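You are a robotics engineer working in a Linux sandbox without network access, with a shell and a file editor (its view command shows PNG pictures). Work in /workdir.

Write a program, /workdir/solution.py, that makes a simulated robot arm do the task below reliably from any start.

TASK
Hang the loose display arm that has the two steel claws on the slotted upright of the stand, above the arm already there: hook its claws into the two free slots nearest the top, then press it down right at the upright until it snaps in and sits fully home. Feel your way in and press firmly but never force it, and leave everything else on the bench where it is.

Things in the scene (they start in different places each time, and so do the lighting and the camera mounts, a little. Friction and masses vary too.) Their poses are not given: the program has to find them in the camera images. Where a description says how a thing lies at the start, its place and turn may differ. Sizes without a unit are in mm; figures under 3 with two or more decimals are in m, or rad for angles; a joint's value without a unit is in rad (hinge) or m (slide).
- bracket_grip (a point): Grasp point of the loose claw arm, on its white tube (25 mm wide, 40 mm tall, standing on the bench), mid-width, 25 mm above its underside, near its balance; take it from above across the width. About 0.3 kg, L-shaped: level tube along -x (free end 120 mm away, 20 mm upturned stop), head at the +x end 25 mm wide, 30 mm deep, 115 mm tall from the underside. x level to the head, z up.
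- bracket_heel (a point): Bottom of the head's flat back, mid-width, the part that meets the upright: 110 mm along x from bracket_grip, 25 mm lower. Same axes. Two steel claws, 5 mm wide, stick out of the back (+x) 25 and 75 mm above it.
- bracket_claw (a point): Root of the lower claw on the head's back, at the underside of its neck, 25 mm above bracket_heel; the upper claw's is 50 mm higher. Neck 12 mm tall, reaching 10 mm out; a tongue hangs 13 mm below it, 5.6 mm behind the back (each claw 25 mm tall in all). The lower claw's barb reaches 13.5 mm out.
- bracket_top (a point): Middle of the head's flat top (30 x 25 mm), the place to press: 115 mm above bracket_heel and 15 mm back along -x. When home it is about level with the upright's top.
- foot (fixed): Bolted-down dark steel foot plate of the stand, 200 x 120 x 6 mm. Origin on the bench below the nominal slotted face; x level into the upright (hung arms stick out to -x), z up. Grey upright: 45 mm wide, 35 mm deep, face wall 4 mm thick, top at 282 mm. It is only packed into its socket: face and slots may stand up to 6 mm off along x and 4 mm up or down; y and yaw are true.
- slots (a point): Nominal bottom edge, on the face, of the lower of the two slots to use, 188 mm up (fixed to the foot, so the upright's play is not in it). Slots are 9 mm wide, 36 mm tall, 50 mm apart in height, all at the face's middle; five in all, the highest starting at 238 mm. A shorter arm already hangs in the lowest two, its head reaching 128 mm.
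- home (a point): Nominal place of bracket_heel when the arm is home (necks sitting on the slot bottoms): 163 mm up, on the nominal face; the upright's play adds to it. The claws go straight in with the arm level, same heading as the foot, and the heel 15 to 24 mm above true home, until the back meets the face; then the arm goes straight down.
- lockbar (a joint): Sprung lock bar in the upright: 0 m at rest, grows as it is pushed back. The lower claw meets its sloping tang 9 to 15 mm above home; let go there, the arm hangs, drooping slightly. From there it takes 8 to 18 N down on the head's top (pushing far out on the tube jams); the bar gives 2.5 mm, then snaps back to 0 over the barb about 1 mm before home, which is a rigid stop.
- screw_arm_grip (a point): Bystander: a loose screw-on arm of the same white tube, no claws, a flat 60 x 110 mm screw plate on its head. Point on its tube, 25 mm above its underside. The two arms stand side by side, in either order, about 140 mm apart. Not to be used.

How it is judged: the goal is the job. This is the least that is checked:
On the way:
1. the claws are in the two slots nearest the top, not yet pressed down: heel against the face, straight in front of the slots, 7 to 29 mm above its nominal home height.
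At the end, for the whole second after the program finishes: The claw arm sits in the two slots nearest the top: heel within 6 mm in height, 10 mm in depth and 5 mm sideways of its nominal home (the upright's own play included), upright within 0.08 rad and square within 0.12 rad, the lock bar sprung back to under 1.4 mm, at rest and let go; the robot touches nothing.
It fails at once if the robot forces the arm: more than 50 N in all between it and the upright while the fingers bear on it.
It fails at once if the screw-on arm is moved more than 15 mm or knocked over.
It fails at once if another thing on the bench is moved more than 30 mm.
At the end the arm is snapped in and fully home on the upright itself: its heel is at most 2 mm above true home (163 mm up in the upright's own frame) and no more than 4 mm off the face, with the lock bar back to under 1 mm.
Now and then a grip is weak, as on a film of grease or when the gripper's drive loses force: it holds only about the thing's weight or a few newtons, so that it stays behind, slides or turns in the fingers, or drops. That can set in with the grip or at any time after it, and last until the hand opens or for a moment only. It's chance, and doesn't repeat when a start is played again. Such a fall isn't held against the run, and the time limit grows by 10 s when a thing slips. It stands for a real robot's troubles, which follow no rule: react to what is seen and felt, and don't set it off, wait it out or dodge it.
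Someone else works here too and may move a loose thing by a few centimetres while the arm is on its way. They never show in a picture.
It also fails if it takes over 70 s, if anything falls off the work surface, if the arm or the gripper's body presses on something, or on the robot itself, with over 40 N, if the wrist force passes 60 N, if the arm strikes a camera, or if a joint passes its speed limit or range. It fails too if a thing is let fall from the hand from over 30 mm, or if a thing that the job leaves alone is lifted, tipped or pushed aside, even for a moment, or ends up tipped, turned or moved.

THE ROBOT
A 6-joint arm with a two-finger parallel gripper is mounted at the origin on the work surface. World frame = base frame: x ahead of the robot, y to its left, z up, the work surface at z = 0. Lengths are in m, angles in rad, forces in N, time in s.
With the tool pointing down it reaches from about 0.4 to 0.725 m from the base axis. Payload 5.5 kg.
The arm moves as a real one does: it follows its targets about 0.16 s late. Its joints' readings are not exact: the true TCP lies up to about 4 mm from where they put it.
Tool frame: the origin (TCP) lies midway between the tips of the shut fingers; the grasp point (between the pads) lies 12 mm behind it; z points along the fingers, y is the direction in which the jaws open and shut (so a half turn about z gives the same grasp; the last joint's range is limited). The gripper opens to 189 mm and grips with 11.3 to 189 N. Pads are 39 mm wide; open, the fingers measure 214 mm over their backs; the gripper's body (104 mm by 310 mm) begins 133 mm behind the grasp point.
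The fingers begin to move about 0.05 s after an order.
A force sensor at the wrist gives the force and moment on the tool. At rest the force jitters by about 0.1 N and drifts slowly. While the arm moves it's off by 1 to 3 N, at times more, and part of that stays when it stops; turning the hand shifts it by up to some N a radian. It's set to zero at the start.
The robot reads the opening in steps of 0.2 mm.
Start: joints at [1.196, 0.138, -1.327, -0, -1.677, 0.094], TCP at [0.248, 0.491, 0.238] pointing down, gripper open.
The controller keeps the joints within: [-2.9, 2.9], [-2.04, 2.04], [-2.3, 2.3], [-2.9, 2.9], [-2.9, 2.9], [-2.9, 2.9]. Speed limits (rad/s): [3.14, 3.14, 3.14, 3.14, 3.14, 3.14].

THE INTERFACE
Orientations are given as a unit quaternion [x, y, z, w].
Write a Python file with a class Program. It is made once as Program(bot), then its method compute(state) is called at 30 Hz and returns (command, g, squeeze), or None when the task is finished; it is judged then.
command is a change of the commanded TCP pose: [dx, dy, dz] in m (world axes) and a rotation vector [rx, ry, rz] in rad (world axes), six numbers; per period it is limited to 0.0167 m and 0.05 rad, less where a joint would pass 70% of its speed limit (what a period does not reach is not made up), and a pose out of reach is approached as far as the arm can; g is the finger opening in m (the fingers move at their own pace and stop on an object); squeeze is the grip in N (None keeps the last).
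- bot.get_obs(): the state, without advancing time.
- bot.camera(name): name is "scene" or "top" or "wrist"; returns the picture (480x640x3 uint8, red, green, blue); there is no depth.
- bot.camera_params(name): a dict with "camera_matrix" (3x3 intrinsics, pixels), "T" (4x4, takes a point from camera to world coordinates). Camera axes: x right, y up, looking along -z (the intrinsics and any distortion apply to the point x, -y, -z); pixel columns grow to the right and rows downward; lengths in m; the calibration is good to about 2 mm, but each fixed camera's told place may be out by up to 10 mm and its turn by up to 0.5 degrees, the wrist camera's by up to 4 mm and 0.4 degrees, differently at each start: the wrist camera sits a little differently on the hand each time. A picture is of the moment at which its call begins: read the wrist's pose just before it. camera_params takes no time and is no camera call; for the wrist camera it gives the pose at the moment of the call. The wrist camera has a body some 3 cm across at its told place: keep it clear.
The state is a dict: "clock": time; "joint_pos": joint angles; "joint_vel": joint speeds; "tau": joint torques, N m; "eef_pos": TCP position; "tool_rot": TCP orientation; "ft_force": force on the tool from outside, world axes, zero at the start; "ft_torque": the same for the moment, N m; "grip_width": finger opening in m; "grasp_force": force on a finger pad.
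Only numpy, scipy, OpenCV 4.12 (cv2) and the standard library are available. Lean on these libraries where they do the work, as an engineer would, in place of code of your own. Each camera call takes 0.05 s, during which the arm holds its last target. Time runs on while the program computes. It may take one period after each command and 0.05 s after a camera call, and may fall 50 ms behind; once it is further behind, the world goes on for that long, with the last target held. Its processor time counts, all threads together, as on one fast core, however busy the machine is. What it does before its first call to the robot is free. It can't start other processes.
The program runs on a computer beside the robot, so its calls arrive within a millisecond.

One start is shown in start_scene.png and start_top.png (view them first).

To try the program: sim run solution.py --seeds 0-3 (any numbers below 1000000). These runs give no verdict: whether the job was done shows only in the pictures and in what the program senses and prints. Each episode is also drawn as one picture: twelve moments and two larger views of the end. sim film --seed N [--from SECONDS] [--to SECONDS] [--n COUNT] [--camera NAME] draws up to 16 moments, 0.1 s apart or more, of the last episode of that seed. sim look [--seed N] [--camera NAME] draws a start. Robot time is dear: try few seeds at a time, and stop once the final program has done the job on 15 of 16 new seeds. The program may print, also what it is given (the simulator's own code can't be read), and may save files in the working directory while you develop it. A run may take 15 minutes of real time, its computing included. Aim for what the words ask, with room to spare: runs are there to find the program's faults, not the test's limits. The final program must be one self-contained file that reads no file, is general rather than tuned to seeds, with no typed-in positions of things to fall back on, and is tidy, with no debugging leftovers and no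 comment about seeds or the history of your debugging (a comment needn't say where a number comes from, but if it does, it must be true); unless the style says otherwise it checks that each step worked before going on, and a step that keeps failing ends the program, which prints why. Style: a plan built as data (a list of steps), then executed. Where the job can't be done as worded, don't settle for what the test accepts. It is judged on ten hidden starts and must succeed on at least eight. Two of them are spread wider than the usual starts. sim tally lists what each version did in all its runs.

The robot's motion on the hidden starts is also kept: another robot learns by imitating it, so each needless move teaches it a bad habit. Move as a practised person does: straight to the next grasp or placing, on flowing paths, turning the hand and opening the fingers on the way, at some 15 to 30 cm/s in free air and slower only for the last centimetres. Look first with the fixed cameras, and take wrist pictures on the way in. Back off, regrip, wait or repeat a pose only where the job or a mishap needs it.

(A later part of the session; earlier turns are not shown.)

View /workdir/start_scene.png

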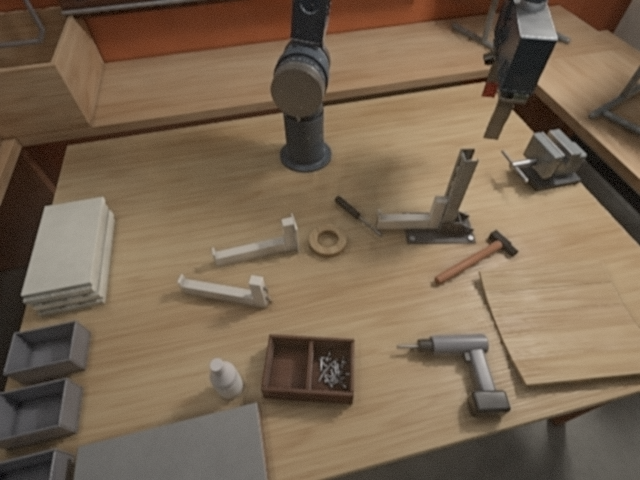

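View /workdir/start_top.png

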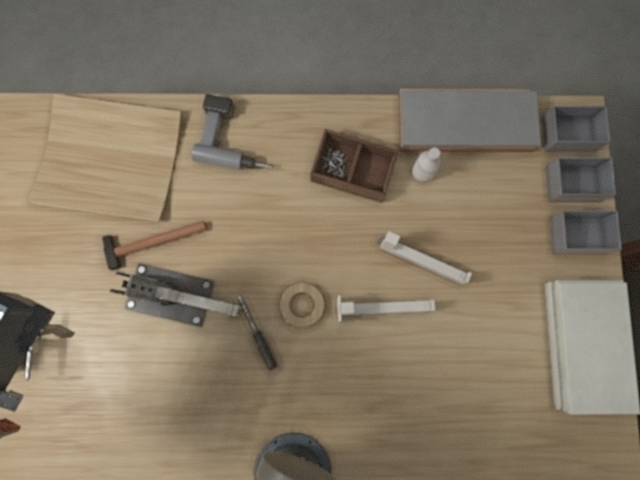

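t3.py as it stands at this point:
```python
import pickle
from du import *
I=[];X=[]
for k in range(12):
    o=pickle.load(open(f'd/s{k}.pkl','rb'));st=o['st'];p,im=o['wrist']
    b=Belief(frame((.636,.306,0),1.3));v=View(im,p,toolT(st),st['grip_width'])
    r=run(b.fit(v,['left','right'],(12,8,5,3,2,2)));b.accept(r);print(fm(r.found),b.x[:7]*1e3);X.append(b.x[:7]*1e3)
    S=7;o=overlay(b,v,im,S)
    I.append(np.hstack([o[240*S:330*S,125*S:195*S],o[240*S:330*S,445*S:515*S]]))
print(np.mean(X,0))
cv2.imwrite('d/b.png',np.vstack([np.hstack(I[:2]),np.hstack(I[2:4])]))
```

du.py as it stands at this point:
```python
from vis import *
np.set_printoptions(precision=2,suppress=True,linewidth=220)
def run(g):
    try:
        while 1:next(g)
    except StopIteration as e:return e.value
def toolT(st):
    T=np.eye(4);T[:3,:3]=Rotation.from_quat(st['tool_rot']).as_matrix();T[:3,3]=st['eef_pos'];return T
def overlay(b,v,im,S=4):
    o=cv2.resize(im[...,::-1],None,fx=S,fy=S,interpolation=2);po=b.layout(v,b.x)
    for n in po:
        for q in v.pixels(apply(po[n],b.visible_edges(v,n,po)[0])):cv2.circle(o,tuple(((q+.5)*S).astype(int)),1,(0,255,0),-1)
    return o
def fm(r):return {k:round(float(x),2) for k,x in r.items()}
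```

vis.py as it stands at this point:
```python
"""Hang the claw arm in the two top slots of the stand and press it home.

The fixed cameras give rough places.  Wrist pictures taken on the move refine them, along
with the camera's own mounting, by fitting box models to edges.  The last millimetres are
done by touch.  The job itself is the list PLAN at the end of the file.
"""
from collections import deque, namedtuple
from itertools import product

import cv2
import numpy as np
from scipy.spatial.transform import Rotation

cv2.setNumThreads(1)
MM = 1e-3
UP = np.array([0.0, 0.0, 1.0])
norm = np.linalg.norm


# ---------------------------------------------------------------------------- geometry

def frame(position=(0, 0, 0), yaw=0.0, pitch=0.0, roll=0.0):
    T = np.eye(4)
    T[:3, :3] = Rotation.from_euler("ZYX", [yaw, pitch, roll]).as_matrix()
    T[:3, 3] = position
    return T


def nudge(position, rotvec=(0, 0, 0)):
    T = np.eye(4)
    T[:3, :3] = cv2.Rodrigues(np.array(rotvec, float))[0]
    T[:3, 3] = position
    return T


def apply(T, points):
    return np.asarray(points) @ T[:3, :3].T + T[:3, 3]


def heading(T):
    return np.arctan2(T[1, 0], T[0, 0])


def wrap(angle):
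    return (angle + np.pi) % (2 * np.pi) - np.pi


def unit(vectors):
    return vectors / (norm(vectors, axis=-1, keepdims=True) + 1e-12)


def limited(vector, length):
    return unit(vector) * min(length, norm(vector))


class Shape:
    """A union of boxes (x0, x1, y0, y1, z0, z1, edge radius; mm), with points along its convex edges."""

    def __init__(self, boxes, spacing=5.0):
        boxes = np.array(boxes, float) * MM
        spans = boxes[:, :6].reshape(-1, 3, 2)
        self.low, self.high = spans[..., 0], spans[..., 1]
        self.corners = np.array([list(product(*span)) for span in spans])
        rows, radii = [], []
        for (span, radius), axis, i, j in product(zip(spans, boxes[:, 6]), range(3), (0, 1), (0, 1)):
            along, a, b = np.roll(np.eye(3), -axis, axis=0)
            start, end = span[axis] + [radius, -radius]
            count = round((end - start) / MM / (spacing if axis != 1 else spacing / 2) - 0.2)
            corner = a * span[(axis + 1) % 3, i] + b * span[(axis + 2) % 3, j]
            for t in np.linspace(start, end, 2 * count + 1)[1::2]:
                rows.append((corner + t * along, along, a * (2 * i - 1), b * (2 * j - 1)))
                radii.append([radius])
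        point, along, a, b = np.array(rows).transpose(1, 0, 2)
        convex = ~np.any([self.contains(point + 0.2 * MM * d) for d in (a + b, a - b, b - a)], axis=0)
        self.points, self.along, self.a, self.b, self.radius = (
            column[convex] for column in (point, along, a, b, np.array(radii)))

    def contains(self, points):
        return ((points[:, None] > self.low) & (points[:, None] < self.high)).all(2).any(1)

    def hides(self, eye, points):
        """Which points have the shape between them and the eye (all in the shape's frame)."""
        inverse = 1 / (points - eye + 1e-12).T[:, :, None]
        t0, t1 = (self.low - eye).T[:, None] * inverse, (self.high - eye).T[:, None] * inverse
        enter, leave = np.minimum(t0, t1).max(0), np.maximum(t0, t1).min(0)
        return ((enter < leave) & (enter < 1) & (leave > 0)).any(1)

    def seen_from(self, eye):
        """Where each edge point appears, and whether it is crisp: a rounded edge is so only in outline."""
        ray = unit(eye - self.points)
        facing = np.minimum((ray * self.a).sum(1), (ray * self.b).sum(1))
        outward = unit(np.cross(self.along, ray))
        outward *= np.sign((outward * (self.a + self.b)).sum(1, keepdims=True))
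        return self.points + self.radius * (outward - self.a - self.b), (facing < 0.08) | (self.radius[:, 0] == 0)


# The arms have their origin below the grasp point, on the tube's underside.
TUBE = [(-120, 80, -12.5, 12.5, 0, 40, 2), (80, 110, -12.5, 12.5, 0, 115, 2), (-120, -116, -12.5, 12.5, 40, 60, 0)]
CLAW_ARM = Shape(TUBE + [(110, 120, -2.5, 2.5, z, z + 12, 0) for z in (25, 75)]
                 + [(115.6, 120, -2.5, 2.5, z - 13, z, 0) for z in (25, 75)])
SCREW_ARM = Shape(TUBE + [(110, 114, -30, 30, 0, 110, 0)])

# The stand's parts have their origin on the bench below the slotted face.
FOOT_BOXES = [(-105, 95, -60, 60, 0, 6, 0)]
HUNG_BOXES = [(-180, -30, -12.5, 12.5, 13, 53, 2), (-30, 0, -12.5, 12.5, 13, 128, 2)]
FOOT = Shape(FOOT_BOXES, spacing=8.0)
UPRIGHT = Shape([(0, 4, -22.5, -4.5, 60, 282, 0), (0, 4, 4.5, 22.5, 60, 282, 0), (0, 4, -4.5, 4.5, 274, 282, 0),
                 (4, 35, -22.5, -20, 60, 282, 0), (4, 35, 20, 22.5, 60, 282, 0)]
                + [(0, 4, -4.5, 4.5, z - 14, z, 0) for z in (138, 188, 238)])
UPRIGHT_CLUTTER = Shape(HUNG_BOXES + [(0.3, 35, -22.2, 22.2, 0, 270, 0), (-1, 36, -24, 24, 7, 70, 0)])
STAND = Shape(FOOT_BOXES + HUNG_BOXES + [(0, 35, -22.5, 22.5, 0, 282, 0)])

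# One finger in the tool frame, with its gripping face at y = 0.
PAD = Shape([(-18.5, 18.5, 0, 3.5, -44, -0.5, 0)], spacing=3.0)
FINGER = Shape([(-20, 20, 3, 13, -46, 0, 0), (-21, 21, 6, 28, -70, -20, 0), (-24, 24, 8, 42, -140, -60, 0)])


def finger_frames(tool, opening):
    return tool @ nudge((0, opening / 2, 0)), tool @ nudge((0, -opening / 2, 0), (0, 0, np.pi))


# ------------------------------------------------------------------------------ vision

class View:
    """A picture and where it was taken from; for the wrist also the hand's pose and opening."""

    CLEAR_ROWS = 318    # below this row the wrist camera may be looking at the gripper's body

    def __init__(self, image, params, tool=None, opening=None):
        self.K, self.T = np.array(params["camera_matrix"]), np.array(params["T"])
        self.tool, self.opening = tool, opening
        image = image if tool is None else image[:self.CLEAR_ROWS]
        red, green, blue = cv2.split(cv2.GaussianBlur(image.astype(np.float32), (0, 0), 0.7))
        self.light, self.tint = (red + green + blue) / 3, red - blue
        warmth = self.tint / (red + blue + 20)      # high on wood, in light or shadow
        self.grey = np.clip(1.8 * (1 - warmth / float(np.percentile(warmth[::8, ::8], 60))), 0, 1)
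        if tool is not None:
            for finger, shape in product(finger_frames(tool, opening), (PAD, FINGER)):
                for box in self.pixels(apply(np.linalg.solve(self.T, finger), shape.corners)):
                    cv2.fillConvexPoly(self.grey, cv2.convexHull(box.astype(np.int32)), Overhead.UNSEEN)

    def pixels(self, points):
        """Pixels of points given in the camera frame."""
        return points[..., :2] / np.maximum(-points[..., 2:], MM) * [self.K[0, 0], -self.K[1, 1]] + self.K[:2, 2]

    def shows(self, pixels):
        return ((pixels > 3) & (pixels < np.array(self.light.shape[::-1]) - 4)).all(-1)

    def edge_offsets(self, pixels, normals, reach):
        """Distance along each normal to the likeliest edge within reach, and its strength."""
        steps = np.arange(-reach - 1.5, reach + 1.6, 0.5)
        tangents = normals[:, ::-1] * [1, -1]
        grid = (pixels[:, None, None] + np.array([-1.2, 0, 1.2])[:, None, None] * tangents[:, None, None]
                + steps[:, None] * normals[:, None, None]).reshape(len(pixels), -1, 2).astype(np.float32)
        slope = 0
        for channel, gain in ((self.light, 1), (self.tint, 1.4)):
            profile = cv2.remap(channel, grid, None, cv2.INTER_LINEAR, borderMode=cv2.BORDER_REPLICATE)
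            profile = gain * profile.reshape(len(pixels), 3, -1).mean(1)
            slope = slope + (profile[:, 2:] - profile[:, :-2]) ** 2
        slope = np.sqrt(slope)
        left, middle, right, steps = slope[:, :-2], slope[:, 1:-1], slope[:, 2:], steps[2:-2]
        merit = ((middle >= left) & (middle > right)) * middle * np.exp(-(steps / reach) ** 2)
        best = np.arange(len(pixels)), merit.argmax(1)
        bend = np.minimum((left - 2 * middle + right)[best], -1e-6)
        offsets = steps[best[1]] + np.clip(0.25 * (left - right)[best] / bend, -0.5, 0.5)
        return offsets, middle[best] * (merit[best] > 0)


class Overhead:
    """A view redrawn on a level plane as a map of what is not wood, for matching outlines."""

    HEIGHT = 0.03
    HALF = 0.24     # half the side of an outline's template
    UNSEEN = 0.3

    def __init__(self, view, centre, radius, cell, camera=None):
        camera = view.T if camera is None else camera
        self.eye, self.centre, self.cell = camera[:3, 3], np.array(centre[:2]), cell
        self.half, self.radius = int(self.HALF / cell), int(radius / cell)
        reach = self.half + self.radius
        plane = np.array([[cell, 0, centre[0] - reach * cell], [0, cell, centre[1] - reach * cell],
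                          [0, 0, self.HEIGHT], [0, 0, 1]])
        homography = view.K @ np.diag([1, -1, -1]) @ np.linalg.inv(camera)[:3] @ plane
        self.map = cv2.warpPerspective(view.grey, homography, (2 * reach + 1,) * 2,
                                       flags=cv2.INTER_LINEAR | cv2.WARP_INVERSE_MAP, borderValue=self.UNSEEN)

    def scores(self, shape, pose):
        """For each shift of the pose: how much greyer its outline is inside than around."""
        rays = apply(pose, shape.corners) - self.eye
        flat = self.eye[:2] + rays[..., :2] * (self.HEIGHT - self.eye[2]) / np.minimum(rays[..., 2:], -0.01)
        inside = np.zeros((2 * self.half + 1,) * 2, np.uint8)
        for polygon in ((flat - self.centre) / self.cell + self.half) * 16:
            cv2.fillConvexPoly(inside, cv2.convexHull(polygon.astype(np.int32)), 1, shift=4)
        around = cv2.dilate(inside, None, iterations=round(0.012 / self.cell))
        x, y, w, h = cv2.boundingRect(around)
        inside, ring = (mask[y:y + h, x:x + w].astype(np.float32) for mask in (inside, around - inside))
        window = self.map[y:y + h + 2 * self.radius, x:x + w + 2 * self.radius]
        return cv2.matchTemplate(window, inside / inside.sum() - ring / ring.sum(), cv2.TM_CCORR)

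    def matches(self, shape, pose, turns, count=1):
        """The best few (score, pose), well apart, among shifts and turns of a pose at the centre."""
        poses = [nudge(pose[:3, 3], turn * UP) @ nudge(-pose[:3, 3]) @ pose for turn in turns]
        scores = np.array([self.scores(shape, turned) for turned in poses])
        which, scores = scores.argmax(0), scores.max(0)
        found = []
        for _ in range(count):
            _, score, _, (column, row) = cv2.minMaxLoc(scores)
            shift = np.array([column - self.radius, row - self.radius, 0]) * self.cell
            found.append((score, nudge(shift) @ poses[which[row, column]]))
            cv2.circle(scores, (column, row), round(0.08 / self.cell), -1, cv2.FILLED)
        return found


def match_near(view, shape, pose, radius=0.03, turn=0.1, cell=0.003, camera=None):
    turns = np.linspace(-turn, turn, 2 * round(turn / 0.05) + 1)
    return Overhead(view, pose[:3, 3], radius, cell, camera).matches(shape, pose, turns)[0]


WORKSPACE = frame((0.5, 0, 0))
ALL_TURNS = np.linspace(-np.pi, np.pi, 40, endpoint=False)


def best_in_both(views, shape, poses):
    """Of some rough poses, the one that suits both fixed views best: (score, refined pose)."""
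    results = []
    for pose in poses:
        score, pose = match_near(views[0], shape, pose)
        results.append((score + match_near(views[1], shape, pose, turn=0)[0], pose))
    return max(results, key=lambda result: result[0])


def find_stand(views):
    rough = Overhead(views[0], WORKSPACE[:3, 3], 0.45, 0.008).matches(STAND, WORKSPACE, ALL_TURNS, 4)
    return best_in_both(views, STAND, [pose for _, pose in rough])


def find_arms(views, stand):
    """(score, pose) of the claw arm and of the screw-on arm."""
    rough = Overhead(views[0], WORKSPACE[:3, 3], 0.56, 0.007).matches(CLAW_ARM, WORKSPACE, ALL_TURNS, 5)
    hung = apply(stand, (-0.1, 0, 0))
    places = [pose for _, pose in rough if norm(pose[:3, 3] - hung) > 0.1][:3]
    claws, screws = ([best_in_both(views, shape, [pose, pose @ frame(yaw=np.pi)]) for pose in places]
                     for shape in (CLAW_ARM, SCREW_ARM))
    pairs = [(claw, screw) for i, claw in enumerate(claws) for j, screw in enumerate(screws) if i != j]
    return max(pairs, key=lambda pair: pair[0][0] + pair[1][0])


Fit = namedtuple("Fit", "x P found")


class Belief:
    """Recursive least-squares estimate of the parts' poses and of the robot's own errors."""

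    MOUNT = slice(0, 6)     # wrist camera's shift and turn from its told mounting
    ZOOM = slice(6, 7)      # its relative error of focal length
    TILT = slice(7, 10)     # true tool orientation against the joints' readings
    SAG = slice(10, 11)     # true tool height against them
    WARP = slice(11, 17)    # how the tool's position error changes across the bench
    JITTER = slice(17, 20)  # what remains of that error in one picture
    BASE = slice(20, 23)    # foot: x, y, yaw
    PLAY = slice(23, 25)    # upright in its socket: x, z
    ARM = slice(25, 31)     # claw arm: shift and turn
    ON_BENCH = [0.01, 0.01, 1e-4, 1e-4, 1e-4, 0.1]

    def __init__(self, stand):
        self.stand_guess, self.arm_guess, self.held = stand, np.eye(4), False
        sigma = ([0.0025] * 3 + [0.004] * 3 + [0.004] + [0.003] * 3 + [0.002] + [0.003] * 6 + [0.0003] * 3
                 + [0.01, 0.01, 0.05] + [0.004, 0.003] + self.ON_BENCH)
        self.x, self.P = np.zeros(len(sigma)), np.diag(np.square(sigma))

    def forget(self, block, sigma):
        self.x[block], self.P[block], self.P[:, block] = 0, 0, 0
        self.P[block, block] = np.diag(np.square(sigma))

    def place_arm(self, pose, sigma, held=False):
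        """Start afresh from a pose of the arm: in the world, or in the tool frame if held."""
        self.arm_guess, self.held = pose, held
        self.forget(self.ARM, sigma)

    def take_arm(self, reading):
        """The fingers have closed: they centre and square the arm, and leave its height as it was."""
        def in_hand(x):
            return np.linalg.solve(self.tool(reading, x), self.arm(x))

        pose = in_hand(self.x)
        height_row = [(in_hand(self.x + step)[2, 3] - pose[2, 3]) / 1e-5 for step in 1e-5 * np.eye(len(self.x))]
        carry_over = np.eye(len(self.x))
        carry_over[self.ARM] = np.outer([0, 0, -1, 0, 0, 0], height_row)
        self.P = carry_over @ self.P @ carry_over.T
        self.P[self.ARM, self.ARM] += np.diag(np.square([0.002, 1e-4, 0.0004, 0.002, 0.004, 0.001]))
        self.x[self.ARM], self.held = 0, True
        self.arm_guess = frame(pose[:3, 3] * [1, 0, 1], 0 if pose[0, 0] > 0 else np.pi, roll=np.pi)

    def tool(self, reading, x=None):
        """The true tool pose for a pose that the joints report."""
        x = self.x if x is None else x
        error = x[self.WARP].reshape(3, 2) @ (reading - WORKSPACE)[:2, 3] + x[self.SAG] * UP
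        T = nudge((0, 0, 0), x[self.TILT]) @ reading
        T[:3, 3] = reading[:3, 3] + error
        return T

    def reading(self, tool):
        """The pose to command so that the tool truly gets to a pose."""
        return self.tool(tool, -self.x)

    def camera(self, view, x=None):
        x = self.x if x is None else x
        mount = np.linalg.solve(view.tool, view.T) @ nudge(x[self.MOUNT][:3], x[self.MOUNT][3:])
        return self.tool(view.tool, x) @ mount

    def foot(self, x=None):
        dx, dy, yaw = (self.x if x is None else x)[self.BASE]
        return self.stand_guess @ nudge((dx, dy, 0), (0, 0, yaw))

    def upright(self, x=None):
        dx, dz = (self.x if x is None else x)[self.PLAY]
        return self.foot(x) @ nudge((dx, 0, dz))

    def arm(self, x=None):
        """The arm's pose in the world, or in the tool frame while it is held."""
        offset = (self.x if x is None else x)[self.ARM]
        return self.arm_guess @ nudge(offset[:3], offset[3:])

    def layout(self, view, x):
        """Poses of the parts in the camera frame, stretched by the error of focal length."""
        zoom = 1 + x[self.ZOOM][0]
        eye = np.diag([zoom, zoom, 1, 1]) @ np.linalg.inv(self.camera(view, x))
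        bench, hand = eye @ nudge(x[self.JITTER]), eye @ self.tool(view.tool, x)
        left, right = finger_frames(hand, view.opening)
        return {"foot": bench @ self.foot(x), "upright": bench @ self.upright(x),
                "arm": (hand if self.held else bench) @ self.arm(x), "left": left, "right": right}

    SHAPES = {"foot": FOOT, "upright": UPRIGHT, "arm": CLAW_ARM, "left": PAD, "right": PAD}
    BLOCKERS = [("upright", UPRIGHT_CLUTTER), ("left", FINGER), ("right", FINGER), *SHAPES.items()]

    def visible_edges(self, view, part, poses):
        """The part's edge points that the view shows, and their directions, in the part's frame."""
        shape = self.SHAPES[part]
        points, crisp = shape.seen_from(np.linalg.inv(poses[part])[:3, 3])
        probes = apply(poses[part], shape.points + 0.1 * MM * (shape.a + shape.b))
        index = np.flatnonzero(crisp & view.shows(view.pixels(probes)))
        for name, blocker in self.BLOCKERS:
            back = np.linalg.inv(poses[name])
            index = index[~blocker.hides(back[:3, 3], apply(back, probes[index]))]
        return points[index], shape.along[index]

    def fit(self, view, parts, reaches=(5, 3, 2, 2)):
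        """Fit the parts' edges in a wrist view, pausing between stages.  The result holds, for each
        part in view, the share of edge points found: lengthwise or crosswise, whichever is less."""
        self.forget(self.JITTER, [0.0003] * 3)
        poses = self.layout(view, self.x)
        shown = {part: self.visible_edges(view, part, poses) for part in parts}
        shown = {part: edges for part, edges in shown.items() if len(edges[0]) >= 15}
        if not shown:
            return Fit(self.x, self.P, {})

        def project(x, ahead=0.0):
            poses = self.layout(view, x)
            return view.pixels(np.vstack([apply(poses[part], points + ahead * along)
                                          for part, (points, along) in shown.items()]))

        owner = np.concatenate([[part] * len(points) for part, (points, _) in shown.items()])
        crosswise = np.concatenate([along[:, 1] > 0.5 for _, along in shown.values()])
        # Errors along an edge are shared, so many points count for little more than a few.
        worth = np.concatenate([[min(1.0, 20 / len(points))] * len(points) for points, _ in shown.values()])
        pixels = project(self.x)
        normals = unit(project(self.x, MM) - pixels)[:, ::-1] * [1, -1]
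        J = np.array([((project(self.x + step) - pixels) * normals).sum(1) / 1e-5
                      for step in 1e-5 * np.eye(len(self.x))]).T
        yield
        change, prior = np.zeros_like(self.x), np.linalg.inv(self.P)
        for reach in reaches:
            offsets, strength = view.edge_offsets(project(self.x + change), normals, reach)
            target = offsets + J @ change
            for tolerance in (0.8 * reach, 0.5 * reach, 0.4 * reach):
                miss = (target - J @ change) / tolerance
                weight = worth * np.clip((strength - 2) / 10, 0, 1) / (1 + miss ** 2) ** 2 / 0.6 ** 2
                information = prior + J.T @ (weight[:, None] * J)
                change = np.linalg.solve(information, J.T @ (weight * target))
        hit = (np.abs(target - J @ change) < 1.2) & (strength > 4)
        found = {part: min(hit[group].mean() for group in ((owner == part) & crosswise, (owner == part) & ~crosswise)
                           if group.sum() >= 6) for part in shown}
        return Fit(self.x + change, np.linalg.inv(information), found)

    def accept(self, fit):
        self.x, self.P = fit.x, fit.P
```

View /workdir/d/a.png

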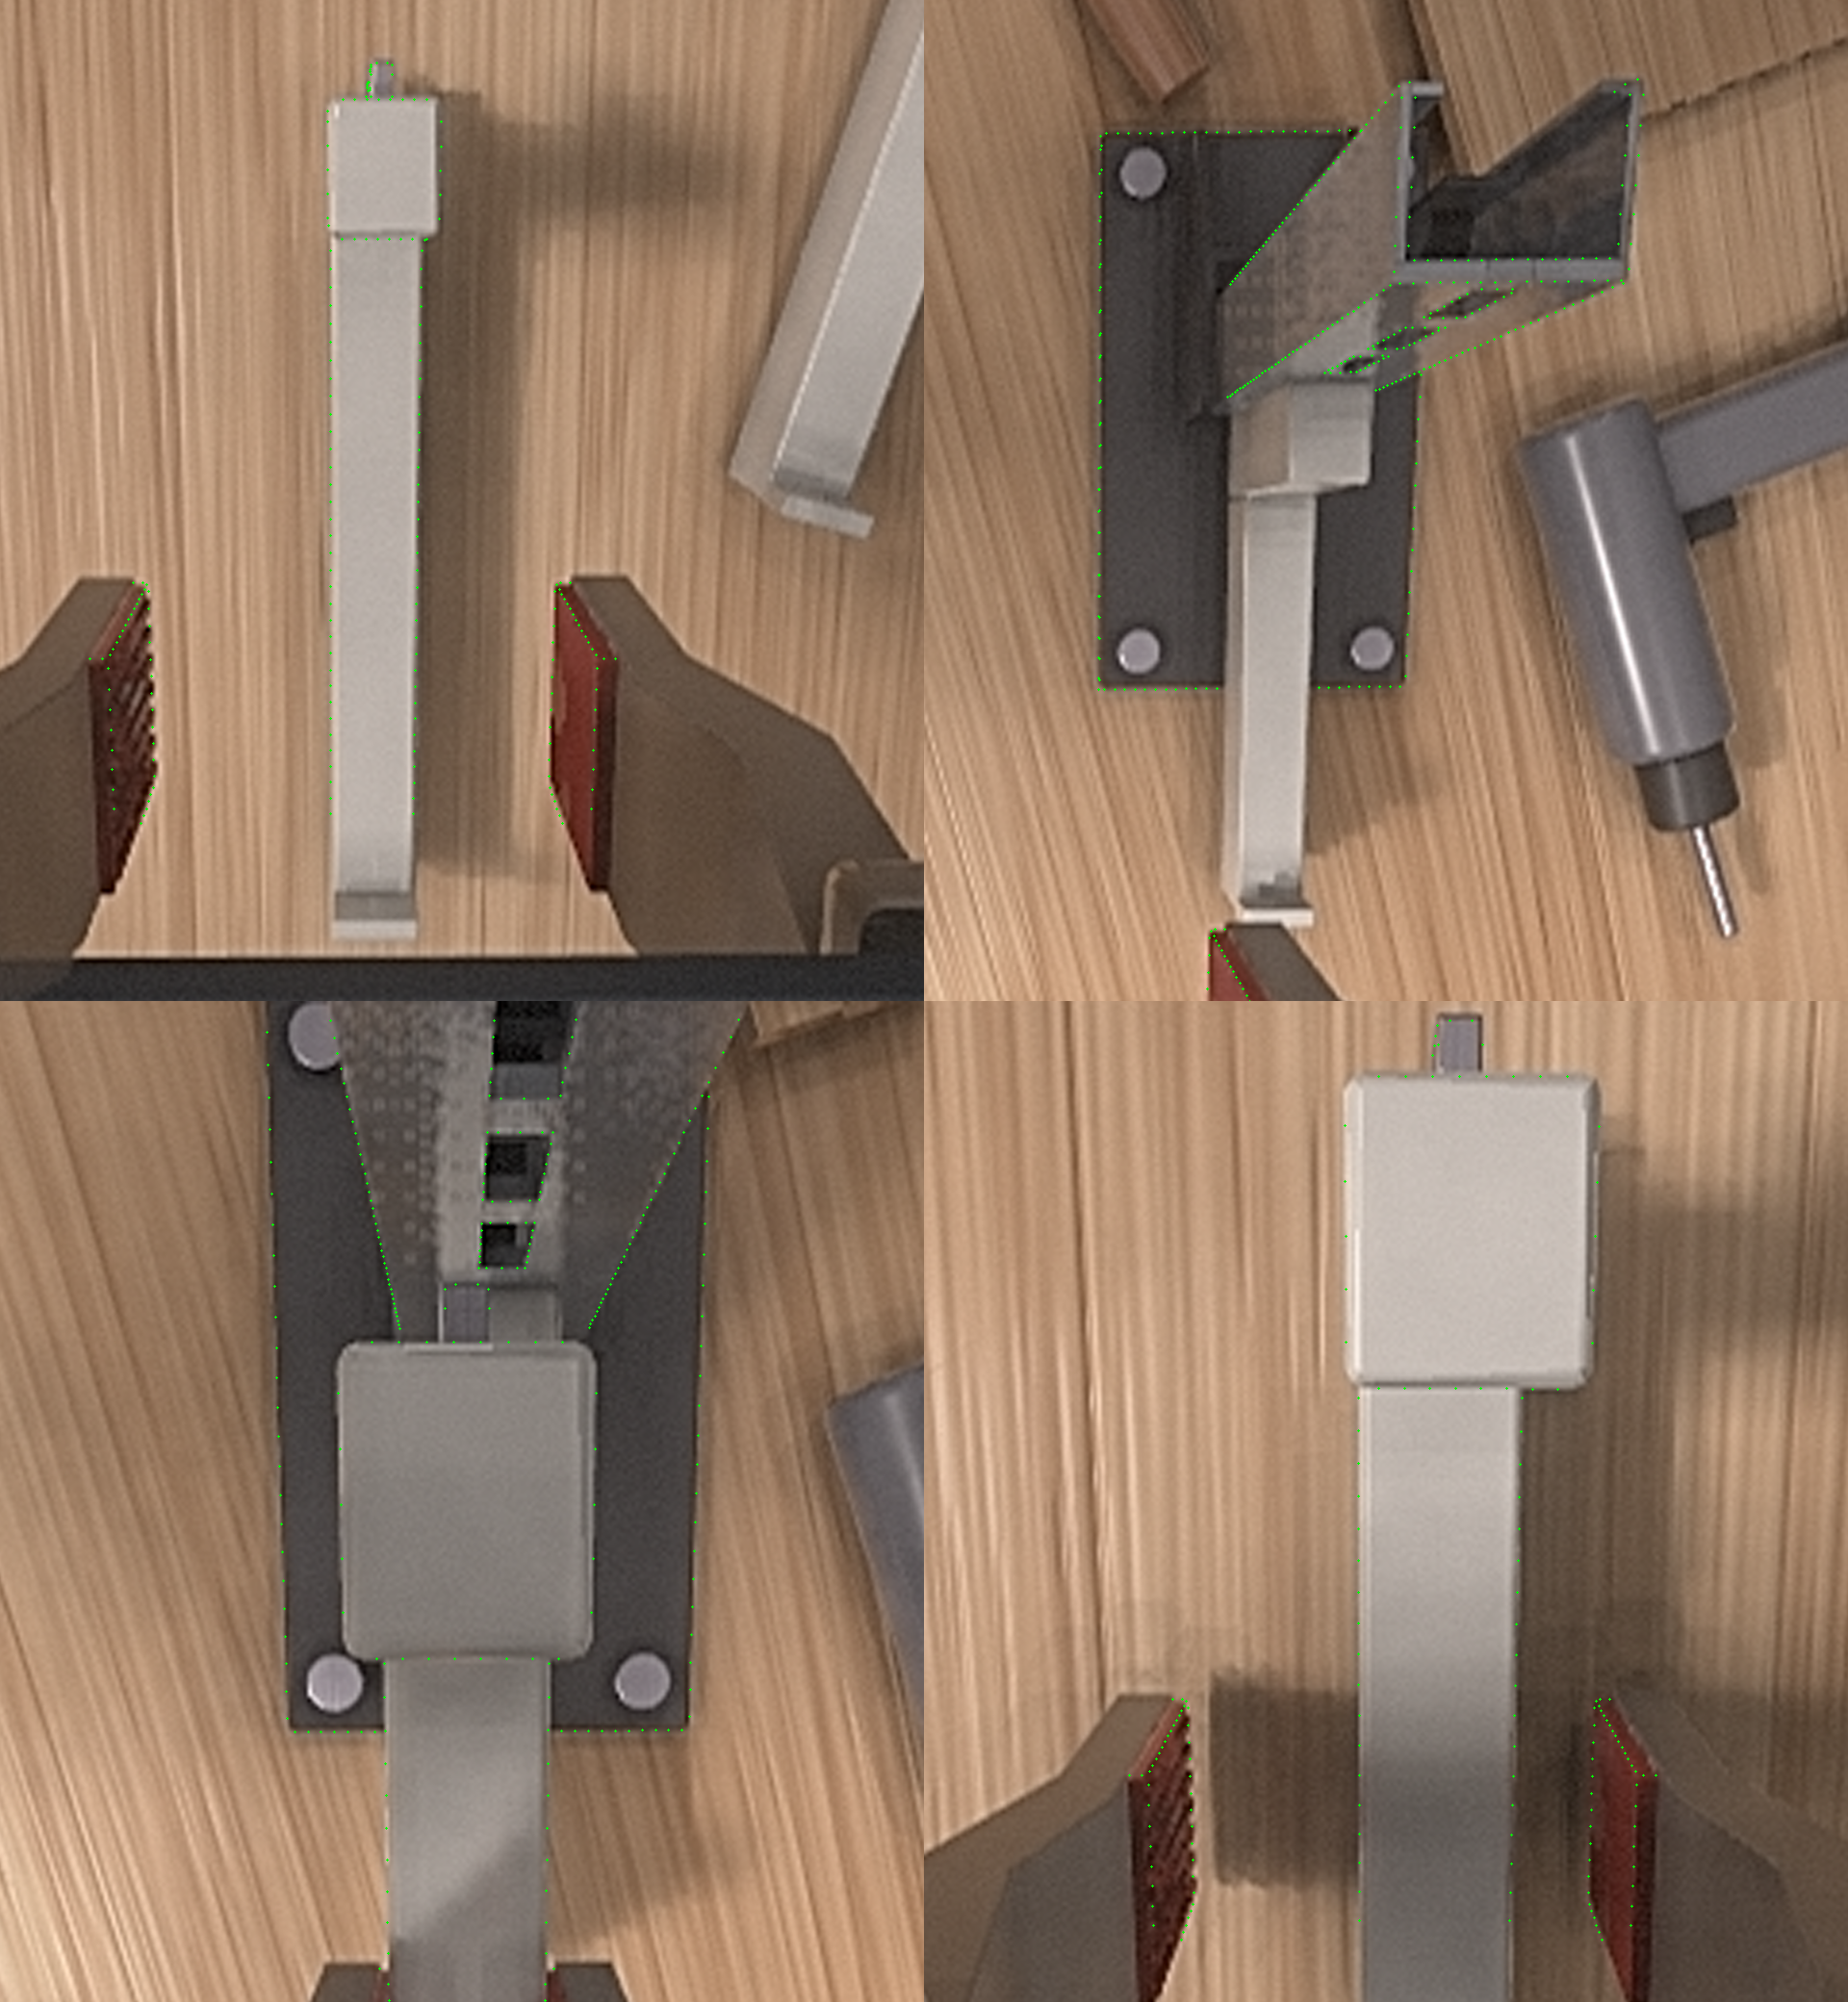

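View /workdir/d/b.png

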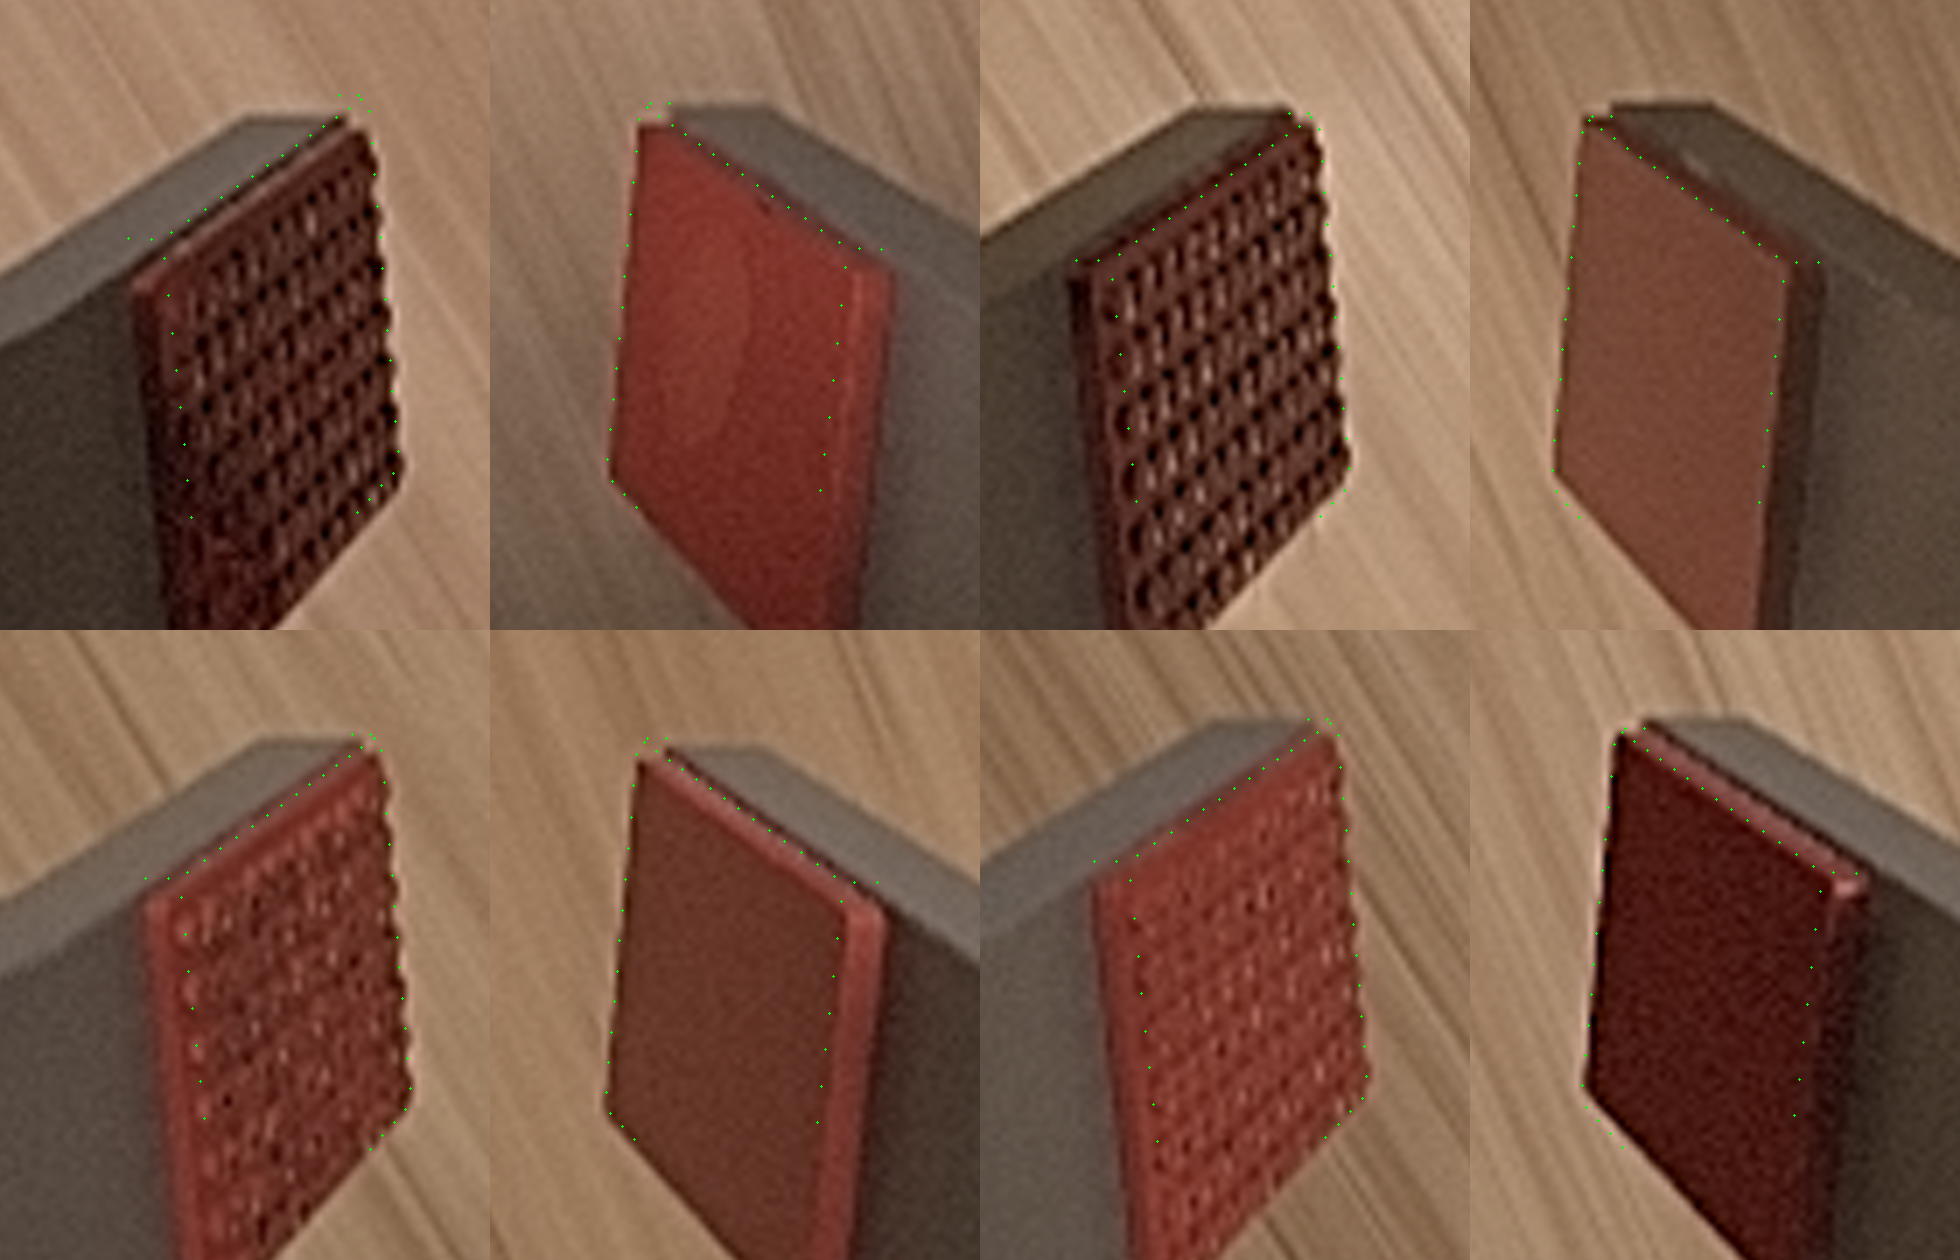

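```bash
cd /workdir; python3 - <<'E'
s=open('vis.py').read()
s=s.replace("def __init__(self, boxes, spacing=5.0):","def __init__(self, boxes, spacing=5.0, only=None):")
s=s.replace("""        self.points, self.along, self.a""","""        if only:
            convex &= only(*point.T / MM)
        self.points, self.along, self.a""")
a=s.index("# One finger in");b=s.index("def finger_frames")
s=s[:a]+'''# One finger in the tool frame, with its gripping face at y = 0.  Only the outline of its tip is fitted.
FINGER = Shape([(-18.5, 18.5, 0, 3.5, -47, -4, 0), (-19.5, 19.5, 3.5, 12.5, -47, -1, 0),
                (-21, 21, 6, 28, -70, -22, 0), (-24, 24, 8, 42, -140, -60, 0)], spacing=2.0,
               only=lambda x, y, z: ((y < 0.1) & (z > -4.1)) | ((abs(x) > 19.4) & (z > -1.1)))


'''+s[b:]
s=s.replace("""            for finger, shape in product(finger_frames(tool, opening), (PAD, FINGER)):
                for box in self.pixels(apply(np.linalg.solve(self.T, finger), shape.corners)):""","""            for finger in finger_frames(tool, opening):
                for box in self.pixels(apply(np.linalg.solve(self.T, finger), FINGER.corners)):""")
s=s.replace('"left": PAD, "right": PAD','"left": FINGER, "right": FINGER').replace('("left", FINGER), ("right", FINGER), *','*')
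open('vis.py','w').write(s)
E
export OMP_NUM_THREADS=1 OPENBLAS_NUM_THREADS=1; python3 t3.py
cat > act.py <<'E'


# ------------------------------------------------------------------------------ motion

PERIOD = 1 / 30
LAG = 0.16
CRUISE = 0.27           # m/s in free air
ACCELERATION = 0.7
LEVER = 0.22            # m of travel that take as long as a turn of 1 rad
WRIST_RANGE = 2.8       # usable range of the last joint, either way
INNER_RADIUS = 0.42     # paths keep this far from the base axis


def pose_matrix(pose):
    """A hand pose is (x, y, z, yaw, pitch, roll): angles unwrapped, all zero with the fingers down."""
    return frame(pose[:3], pose[3], pose[4], pose[5] + np.pi)


def pose_vector(T, near_yaw):
    yaw, pitch, roll = Rotation.from_matrix(T[:3, :3] * [1, -1, -1]).as_euler("ZYX")
    return np.r_[T[:3, 3], near_yaw + wrap(yaw - near_yaw), pitch, roll]


def span(change):
    """Length of a change of pose, with turning counted as travel."""
    return max(norm(change[:3]), LEVER * norm(change[3:]))


def shifted(pose, offset):
    return pose + np.r_[offset, 0, 0, 0]


def last_joint(position, yaw):
    """The last joint's angle with the fingers down; the hand is set off sideways from the first axis."""
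    return np.arctan2(position[1], position[0]) + np.arcsin(0.0515 / norm(position[:2])) - yaw


class Hand:
    """The commanded pose and opening, the latest readings, and smooth ways of moving."""

    def __init__(self, state):
        self.forces, self.tare = deque(maxlen=6), np.zeros(3)
        self.state = state
        self.read(state)
        self.target = pose_vector(self.reading, heading(self.reading))
        self.sent, self.velocity = self.target.copy(), np.zeros(6)
        self.opening, self.squeeze = state["grip_width"], 100.0

    @staticmethod
    def matrix(state):
        return nudge(state["eef_pos"], Rotation.from_quat(state["tool_rot"]).as_rotvec())

    def read(self, state):
        self.dt = np.clip(state["clock"] - self.state["clock"], PERIOD, 2 * PERIOD)
        self.state, self.clock, self.reading = state, state["clock"], self.matrix(state)
        self.forces.append(np.array(state["ft_force"]))

    @property
    def pose(self):
        return pose_vector(self.reading, self.target[3])

    @property
    def force(self):
        return self.forces[-1] - self.tare

    def zero_force(self):
        self.tare = np.mean(self.forces, axis=0)

    def command(self):
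        """The next change of pose, small enough for the controller to follow in full."""
        change = self.target - self.sent
        change /= max(1.0, norm(change[:3]) / 0.012, norm(change[3:]) / 0.044)
        turn = pose_matrix(self.sent + change)[:3, :3] @ pose_matrix(self.sent)[:3, :3].T
        self.sent = self.sent + change
        return np.r_[change[:3], Rotation.from_matrix(turn).as_rotvec()], self.opening, self.squeeze

    def drive(self, velocity):
        change = velocity - self.velocity
        self.velocity = self.velocity + change * min(1.0, 1.5 * ACCELERATION * self.dt / (span(change) + 1e-9))
        self.target = self.target + self.velocity * self.dt

    def travel(self, route, speed=CRUISE, end_speed=0.0):
        """Flow through the (pose, blend radius) pairs of route(), which may change on the way."""
        index = 0
        while True:
            poses, radii = zip(*route())
            while span(poses[index] - self.target) < radii[index]:
                index += 1
                if index == len(poses):
                    return
            ahead = poses[index] - self.target
            left = span(ahead) + sum(span(b - a) for a, b in zip(poses[index:], poses[index + 1:]))
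            direction = ahead / span(ahead)
            outward = unit(self.target[:2])
            if norm(self.target[:2]) < min(INNER_RADIUS, norm(poses[index][:2])):
                direction[:2] -= outward * min(0.0, direction[:2] @ outward)
            self.drive(direction * min(speed, np.sqrt(ACCELERATION * left + end_speed ** 2), end_speed + 7 * left))
            yield

    def creep(self, velocity):
        """One period of slow, straight motion."""
        self.velocity = np.r_[velocity, 0, 0, 0]
        self.target = self.target + self.velocity * PERIOD

    def hold(self):
        """Stop where the hand is now, instead of letting it catch up with its target."""
        self.target[:3], self.velocity = self.pose[:3], np.zeros(6)

    def wait(self, condition, seconds):
        """Keep the target until the condition holds; returns whether it did in time."""
        self.velocity, end = np.zeros(6), self.clock + seconds
        while not condition() and self.clock < end:
            yield
        return condition()

    def settle(self, tolerance):
        return self.wait(lambda: span(self.pose - self.target) < tolerance, 0.6)


# ------------------------------------------------------------------------------- steps

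OPEN = 0.058
TUBE_WIDTH = 0.025
GRASP = frame((0, 0, 0.013), roll=np.pi)    # the tool in the arm's frame
HEEL = np.array([0.110, 0, 0])
HOME = 0.163            # height of the heel at home, in the upright's frame
ENTRY = HOME + 0.019    # and while the claws go in
HEAD_HEIGHT = 0.115
OVER_CLUTTER = 0.165    # height that clears the things on the bench
OVER_STAND = 0.33


class Failed(Exception):
    """A step did not work; the argument says why."""


class Job:
    """The steps of the plan.  Each is a generator that yields once a period and raises Failed."""

    def __init__(self, bot, hand):
        self.bot, self.hand = bot, hand
        self.eye = None     # what the wrist camera does meanwhile: a generator too
        self.stand_sightings = self.arm_sightings = 0

    # -- looking

    def picture(self, name):
        state, params = self.bot.get_obs(), self.bot.camera_params(name)
        if name != "wrist":
            return View(self.bot.camera(name), params)
        return View(self.bot.camera(name), params, Hand.matrix(state), state["grip_width"])

    def would_show(self, points):
        """Which of some world points a wrist picture taken now would have in its frame."""
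        params = self.bot.camera_params("wrist")
        x, y, z = apply(np.linalg.inv(params["T"]), points).T
        u, v, w = np.array(params["camera_matrix"]) @ [x, -y, -z]
        return (u > 10 * w) & (u < 630 * w) & (v > 5 * w) & (v < View.CLEAR_ROWS * w)

    def watch(self, look, interval):
        """Call look() again and again, with a pause after each picture that it takes."""
        while True:
            start = self.hand.clock
            looked = yield from look()
            yield
            while looked and self.hand.clock < start + interval:
                yield

    def look_on_the_way(self):
        belief = self.belief
        if self.stand_sightings < 5 and self.would_show(apply(belief.foot(), [(0, 0, 0), (0.01, 0, 0.25)])).all():
            yield from self.look_at_stand(self.picture("wrist"))
        elif self.would_show(apply(belief.arm(), [(x, 0, 0.04) for x in (-0.11, -0.05, 0.05, 0.11)])).sum() >= 2:
            yield from self.look_at_loose_arm(self.picture("wrist"))
        else:
            return False
        return True

    def look_at_stand(self, view):
        belief = self.belief
        if not self.stand_sightings:
            score, pose = match_near(view, STAND, belief.foot(), camera=belief.camera(view))
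            if score < 0.3:
                return
            belief.stand_guess = pose
            yield
        fit = yield from belief.fit(view, ("foot", "upright"), (5, 3, 2, 2) if self.stand_sightings else (9, 6, 3, 2, 2))
        if len(fit.found) == 2 and min(fit.found.values()) > 0.6:
            belief.accept(fit)
            self.stand_sightings += 1

    def look_at_loose_arm(self, view):
        """Follow the arm on the bench; someone may have moved it since the last picture."""
        belief, before = self.belief, self.belief.arm()
        if self.arm_sightings:
            fit = yield from belief.fit(view, ("arm",))
            if fit.found.get("arm", 1) > 0.55:
                belief.accept(fit)
                self.arm_sightings += len(fit.found)
                return
            yield
        score, pose = match_near(view, CLAW_ARM, before, 0.07, 0.4, 0.004, belief.camera(view))
        yield
        kept = belief.arm_guess, belief.x.copy(), belief.P.copy()
        belief.place_arm(pose, Belief.ON_BENCH)
        fit = yield from belief.fit(view, ("arm",), (9, 6, 3, 2, 2))
        if score > 0.25 and fit.found.get("arm", 0) > 0.55:
            belief.accept(fit)
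            self.arm_sightings = 1
        else:
            belief.arm_guess, belief.x, belief.P = kept

    def look_while_carrying(self):
        belief = self.belief
        view = self.picture("wrist")
        belief.P[Belief.ARM, Belief.ARM] += np.diag(np.square([3e-4, 0, 1e-4, 0, 1e-3, 0]))
        fit = yield from belief.fit(view, ("arm", "foot", "upright"))
        if fit.found.get("arm", 0) > 0.45:
            belief.accept(fit)
        return True

    # -- poses

    def hand_pose(self, tool, near_yaw=None):
        return pose_vector(self.belief.reading(tool), self.hand.target[3] if near_yaw is None else near_yaw)

    def heel_at(self, gap, height, side=0.0):
        """The hand's pose that holds the arm level before the upright."""
        arm = self.belief.upright() @ nudge(np.array([-gap, side, height]) - HEEL)
        return self.hand_pose(arm @ np.linalg.inv(self.belief.arm()), self.hang_yaw)

    def in_upright(self, point):
        """Where a point given in the tool frame is now, in the upright's frame."""
        return apply(np.linalg.solve(self.belief.upright(), self.belief.tool(self.hand.reading)), point)

    def heel(self):
        return self.in_upright(apply(self.belief.arm(), HEEL))

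    def choose_grasp(self):
        """Of the two grasps, prefer the one with the camera over the head, unless the last joint
        could then not turn the arm to the stand the short way."""
        arm, foot = self.belief.arm(), self.belief.foot()
        turn = wrap(heading(foot) - heading(arm))
        options = []
        for half_turns, turn in product(range(-3, 4), (turn, turn - 2 * np.pi * np.sign(turn))):
            yaw = heading(arm) + half_turns * np.pi
            if max(abs(last_joint(arm[:3, 3], yaw)) + 0.1, abs(last_joint(foot[:3, 3], yaw + turn))) < WRIST_RANGE:
                options.append((abs(turn) + 1.2 * (half_turns % 2), yaw, yaw + turn, half_turns))
        _, self.grasp_yaw, self.hang_yaw, half_turns = min(options)
        self.grasp = frame(yaw=half_turns * np.pi) @ GRASP

    def grasp_pose(self):
        return self.hand_pose(self.belief.arm() @ self.grasp, self.grasp_yaw)

    # -- the steps

    def survey(self):
        fingers = self.picture("wrist")
        views = [self.picture("top"), self.picture("scene")]
        score, stand = find_stand(views)
        if score < 0.7:
            raise Failed("the stand is not in the pictures")
        (score, arm), _ = find_arms(views, stand)
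        if score < 0.7:
            raise Failed("the claw arm is not in the pictures")
        self.belief = Belief(stand)
        self.belief.place_arm(arm, Belief.ON_BENCH)
        fit = yield from self.belief.fit(fingers, ("left", "right"), (12, 8, 5, 3, 2))
        if min(fit.found.values(), default=0) > 0.6:
            self.belief.accept(fit)

    def reach(self):
        """Arc past the stand, for a good look at it, and down around the arm's tube."""
        hand = self.hand
        self.choose_grasp()
        start = hand.target.copy()
        yaw = start[3] + np.clip(0.35 * (self.grasp_yaw - start[3]), -0.7, 0.4)
        passing = np.r_[apply(frame(self.belief.foot()[:3, 3], yaw), (-0.09, 0.07, OVER_STAND)), yaw, 0, 0]
        passing[:2] *= max(1.0, INNER_RADIUS / norm(passing[:2]))
        rising = start + 0.45 * (passing - start)
        rising[2] = OVER_STAND

        def route():
            grasp = self.grasp_pose()
            return [(rising, 0.07), (passing, 0.09), (shifted(grasp, OVER_CLUTTER * UP), 0.06),
                    (shifted(grasp, 0.06 * UP), 0.02), (grasp, 0.001)]

        hand.opening = OPEN
        self.eye = self.watch(self.look_on_the_way, 0.25)
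        yield from hand.travel(route)
        self.eye = None
        if not self.arm_sightings:
            raise Failed("the wrist camera did not find the claw arm")

    def grip(self):
        hand = self.hand
        yield from hand.settle(0.012)
        hand.opening = 0.0
        firm = yield from hand.wait(lambda: hand.state["grasp_force"] > 0.7 * hand.squeeze, 0.8)
        if not firm or abs(hand.state["grip_width"] - TUBE_WIDTH) > 0.003:
            raise Failed("the fingers have no firm hold on the tube")
        self.belief.take_arm(hand.reading)

    def carry(self):
        hand = self.hand
        lifted = shifted(hand.target, OVER_CLUTTER * UP)

        def route():
            return [(lifted, 0.05), (self.heel_at(0.11, ENTRY), 0.05), (self.heel_at(0.05, ENTRY), 0.012),
                    (self.heel_at(0.028, ENTRY), 0.003)]

        self.eye = self.watch(self.look_while_carrying, 0.3)
        yield from hand.travel(route, end_speed=0.03)
        self.eye = None

    def insert(self):
        hand, inward = self.hand, self.belief.foot()[:3, 0]
        gap = 0.028
        while True:
            gap -= PERIOD * (0.025 if gap > 0.014 else 0.01)
            hand.target = self.heel_at(gap, ENTRY)
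            yield
            if self.heel()[0] < -0.017:
                hand.zero_force()
            elif -hand.force @ inward > 3 or gap < -0.008:
                break
        hand.hold()
        yield from hand.wait(lambda: False, 0.4)
        if self.heel()[0] < -0.005:
            raise Failed("blocked")

    def lower(self):
        hand = self.hand
        while hand.force[2] < 6 and self.heel()[2] > HOME + 0.005:
            hand.creep(-0.01 * UP)
            yield
        hand.hold()
        yield from hand.wait(lambda: False, 0.3)

    def let_go(self):
        hand, belief = self.hand, self.belief
        hand.opening = 0.045
        yield from hand.wait(lambda: hand.state["grip_width"] > 0.032, 0.5)
        belief.place_arm(belief.upright() @ nudge((HOME + 0.01) * UP - HEEL), Belief.ON_BENCH)
        tool = belief.upright() @ nudge((-0.026, 0, HOME + HEAD_HEIGHT + 0.028)) @ frame(roll=np.pi)
        over = self.hand_pose(tool @ frame(yaw=np.pi * (self.grasp[0, 0] < 0)))
        corner = over + 0.45 * (hand.target - over)
        corner[2] = over[2] + 0.01
        yield from hand.travel(lambda: [(corner, 0.03), (over, 0.002)])
        hand.opening = 0.0
        yield from hand.wait(lambda: hand.state["grip_width"] < 0.005, 0.6)

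    def press(self):
        hand = self.hand
        for _ in range(6):
            hand.creep(-0.02 * UP)
            yield
        hand.zero_force()
        while hand.force[2] < 20 and self.in_upright((0, 0, 0))[2] > HOME + HEAD_HEIGHT - 0.008:
            hand.creep(-(0.01 if self.in_upright((0, 0, 0))[2] > HOME + HEAD_HEIGHT + 0.005 else 0.004) * UP)
            yield
        hand.hold()
        yield from hand.wait(lambda: False, 0.3)

    def withdraw(self):
        clear = shifted(self.hand.target, 0.04 * UP)
        yield from self.hand.travel(lambda: [(clear, 0.002)])
        yield from self.hand.settle(0.002)
        self.picture("wrist")


Step = namedtuple("Step", "name action then on_failure tries")

PLAN = [
    Step("survey", Job.survey, "reach", "survey", 2),
    Step("reach", Job.reach, "grip", None, 1),
    Step("grip", Job.grip, "carry", None, 1),
    Step("carry", Job.carry, "insert", None, 1),
    Step("insert", Job.insert, "lower", None, 1),
    Step("lower", Job.lower, "let go", None, 1),
    Step("let go", Job.let_go, "press", None, 1),
    Step("press", Job.press, "withdraw", None, 1),
    Step("withdraw", Job.withdraw, None, None, 1),
]


class Program:
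    def __init__(self, bot):
        self.hand = Hand(bot.get_obs())
        self.job = Job(bot, self.hand)
        self.run = self.execute(PLAN)

    def execute(self, plan):
        steps, failures = {step.name: step for step in plan}, {step.name: 0 for step in plan}
        step = plan[0]
        while step:
            self.step = step
            try:
                yield from step.action(self.job)
                step = steps.get(step.then)
            except Failed as reason:
                failures[step.name] += 1
                print(f"{self.hand.clock:.1f} s: '{step.name}' failed: {reason}")
                if failures[step.name] >= step.tries:
                    print("Giving up.")
                    return
                step = steps[step.on_failure]
        print("The claw arm is snapped in and home.")

    def compute(self, state):
        self.hand.read(state)
        if self.job.eye:
            next(self.job.eye)
        try:
            next(self.run)
        except StopIteration:
            return None
        return self.hand.command()
E
cat > devtail.py <<'E'

import pickle as _pk, os as _os, time as _t
_P=Program
class Program(_P):
    def __init__(s,bot):
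        s.L=[];s.pics=[];s.fits=[];me=s
        class B:
            get_obs=staticmethod(bot.get_obs);camera_params=staticmethod(bot.camera_params)
            def camera(_,n):
                st=bot.get_obs();p=bot.camera_params(n);im=bot.camera(n);me.pics.append((n,st,p,im));return im
        s.bot=B();_P.__init__(s,s.bot)
        of=Belief.__dict__.get('_fit',Belief.fit);Belief._fit=of
        def fit(b,view,parts,*a,**k):
            n=len(me.pics)-1;g=(b.stand_guess,b.arm_guess,b.held)
            r=yield from of(b,view,parts,*a,**k)
            me.fits.append((n,me.hand.clock,r.found,r.x.copy(),g));return r
        Belief.fit=fit
    def compute(s,st):
        try:r=_P.compute(s,st)
        except Exception:
            import traceback;print(traceback.format_exc());r=None
        j=s.job;q=None
        if hasattr(j,'belief'):
            b=j.belief;q=j.heel() if b.held else j.in_upright((0,0,0))
            s.L.append(dict(st=st,step=s.step.name,q=q,f=b.foot()[:3,:3].T@s.hand.force,tgt=s.hand.target.copy(),sent=s.hand.sent.copy(),arm=b.arm(),held=b.held))
        if r is None:
            for n in('scene','wrist'):s.bot.camera(n)
            _pk.dump((s.L,s.pics,s.fits),open('/workdir/d/run_%d.pkl'%(_t.time()*10),'wb'))
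        return r
E
cat > go.sh <<'E'
#!/bin/bash
cd /workdir; cat vis.py act.py > solution.py; cat solution.py ${EXTRA} devtail.py > dev.py
for s in "$@"; do rm -f d/run_*; sim run dev.py --seeds $s | grep -v '^1 run'; mv d/run_* d/r$s.pkl; done
E
chmod +x go.sh
cat > lg.py <<'E'
import pickle,sys
from du import *
L,P,F=pickle.load(open(f'd/r{sys.argv[1]}.pkl','rb'))
steps=sys.argv[2].split(',') if len(sys.argv)>2 else [];ev=int(sys.argv[3]) if len(sys.argv)>3 else 1
if 'fits' in steps:
  for n,t,f,x,g in F:
    b=Belief(g[0]);b.arm_guess=g[1];b.x=x;print(n,'%.2f'%t,fm(f),'mnt',x[:7]*1e3,'sag',x[10:11]*1e3,'up',b.upright()[:3,3]*1e3,'%.2f'%np.degrees(heading(b.foot())),x[b.PLAY]*1e3,'arm',b.arm()[:3,3]*1e3,x[28:]*1e3)
last=None
for i,l in enumerate(L):
    st=l['st']
    if l['step']!=last or (l['step'] in steps and i%ev==0):
        print('%.2f %-8s'%(st['clock'],l['step']),'q',l['q']*1e3,'f',l['f'].round(1),'lead',((l['sent'][:3]-st['eef_pos'])*1e3).round(1),'tq',st['ft_torque'],'w %.1f g %.0f'%(st['grip_width']*1e3,st['grasp_force']))
    last=l['step']
E
./go.sh 4; python3 lg.py 4 fits,insert,lower,press
```

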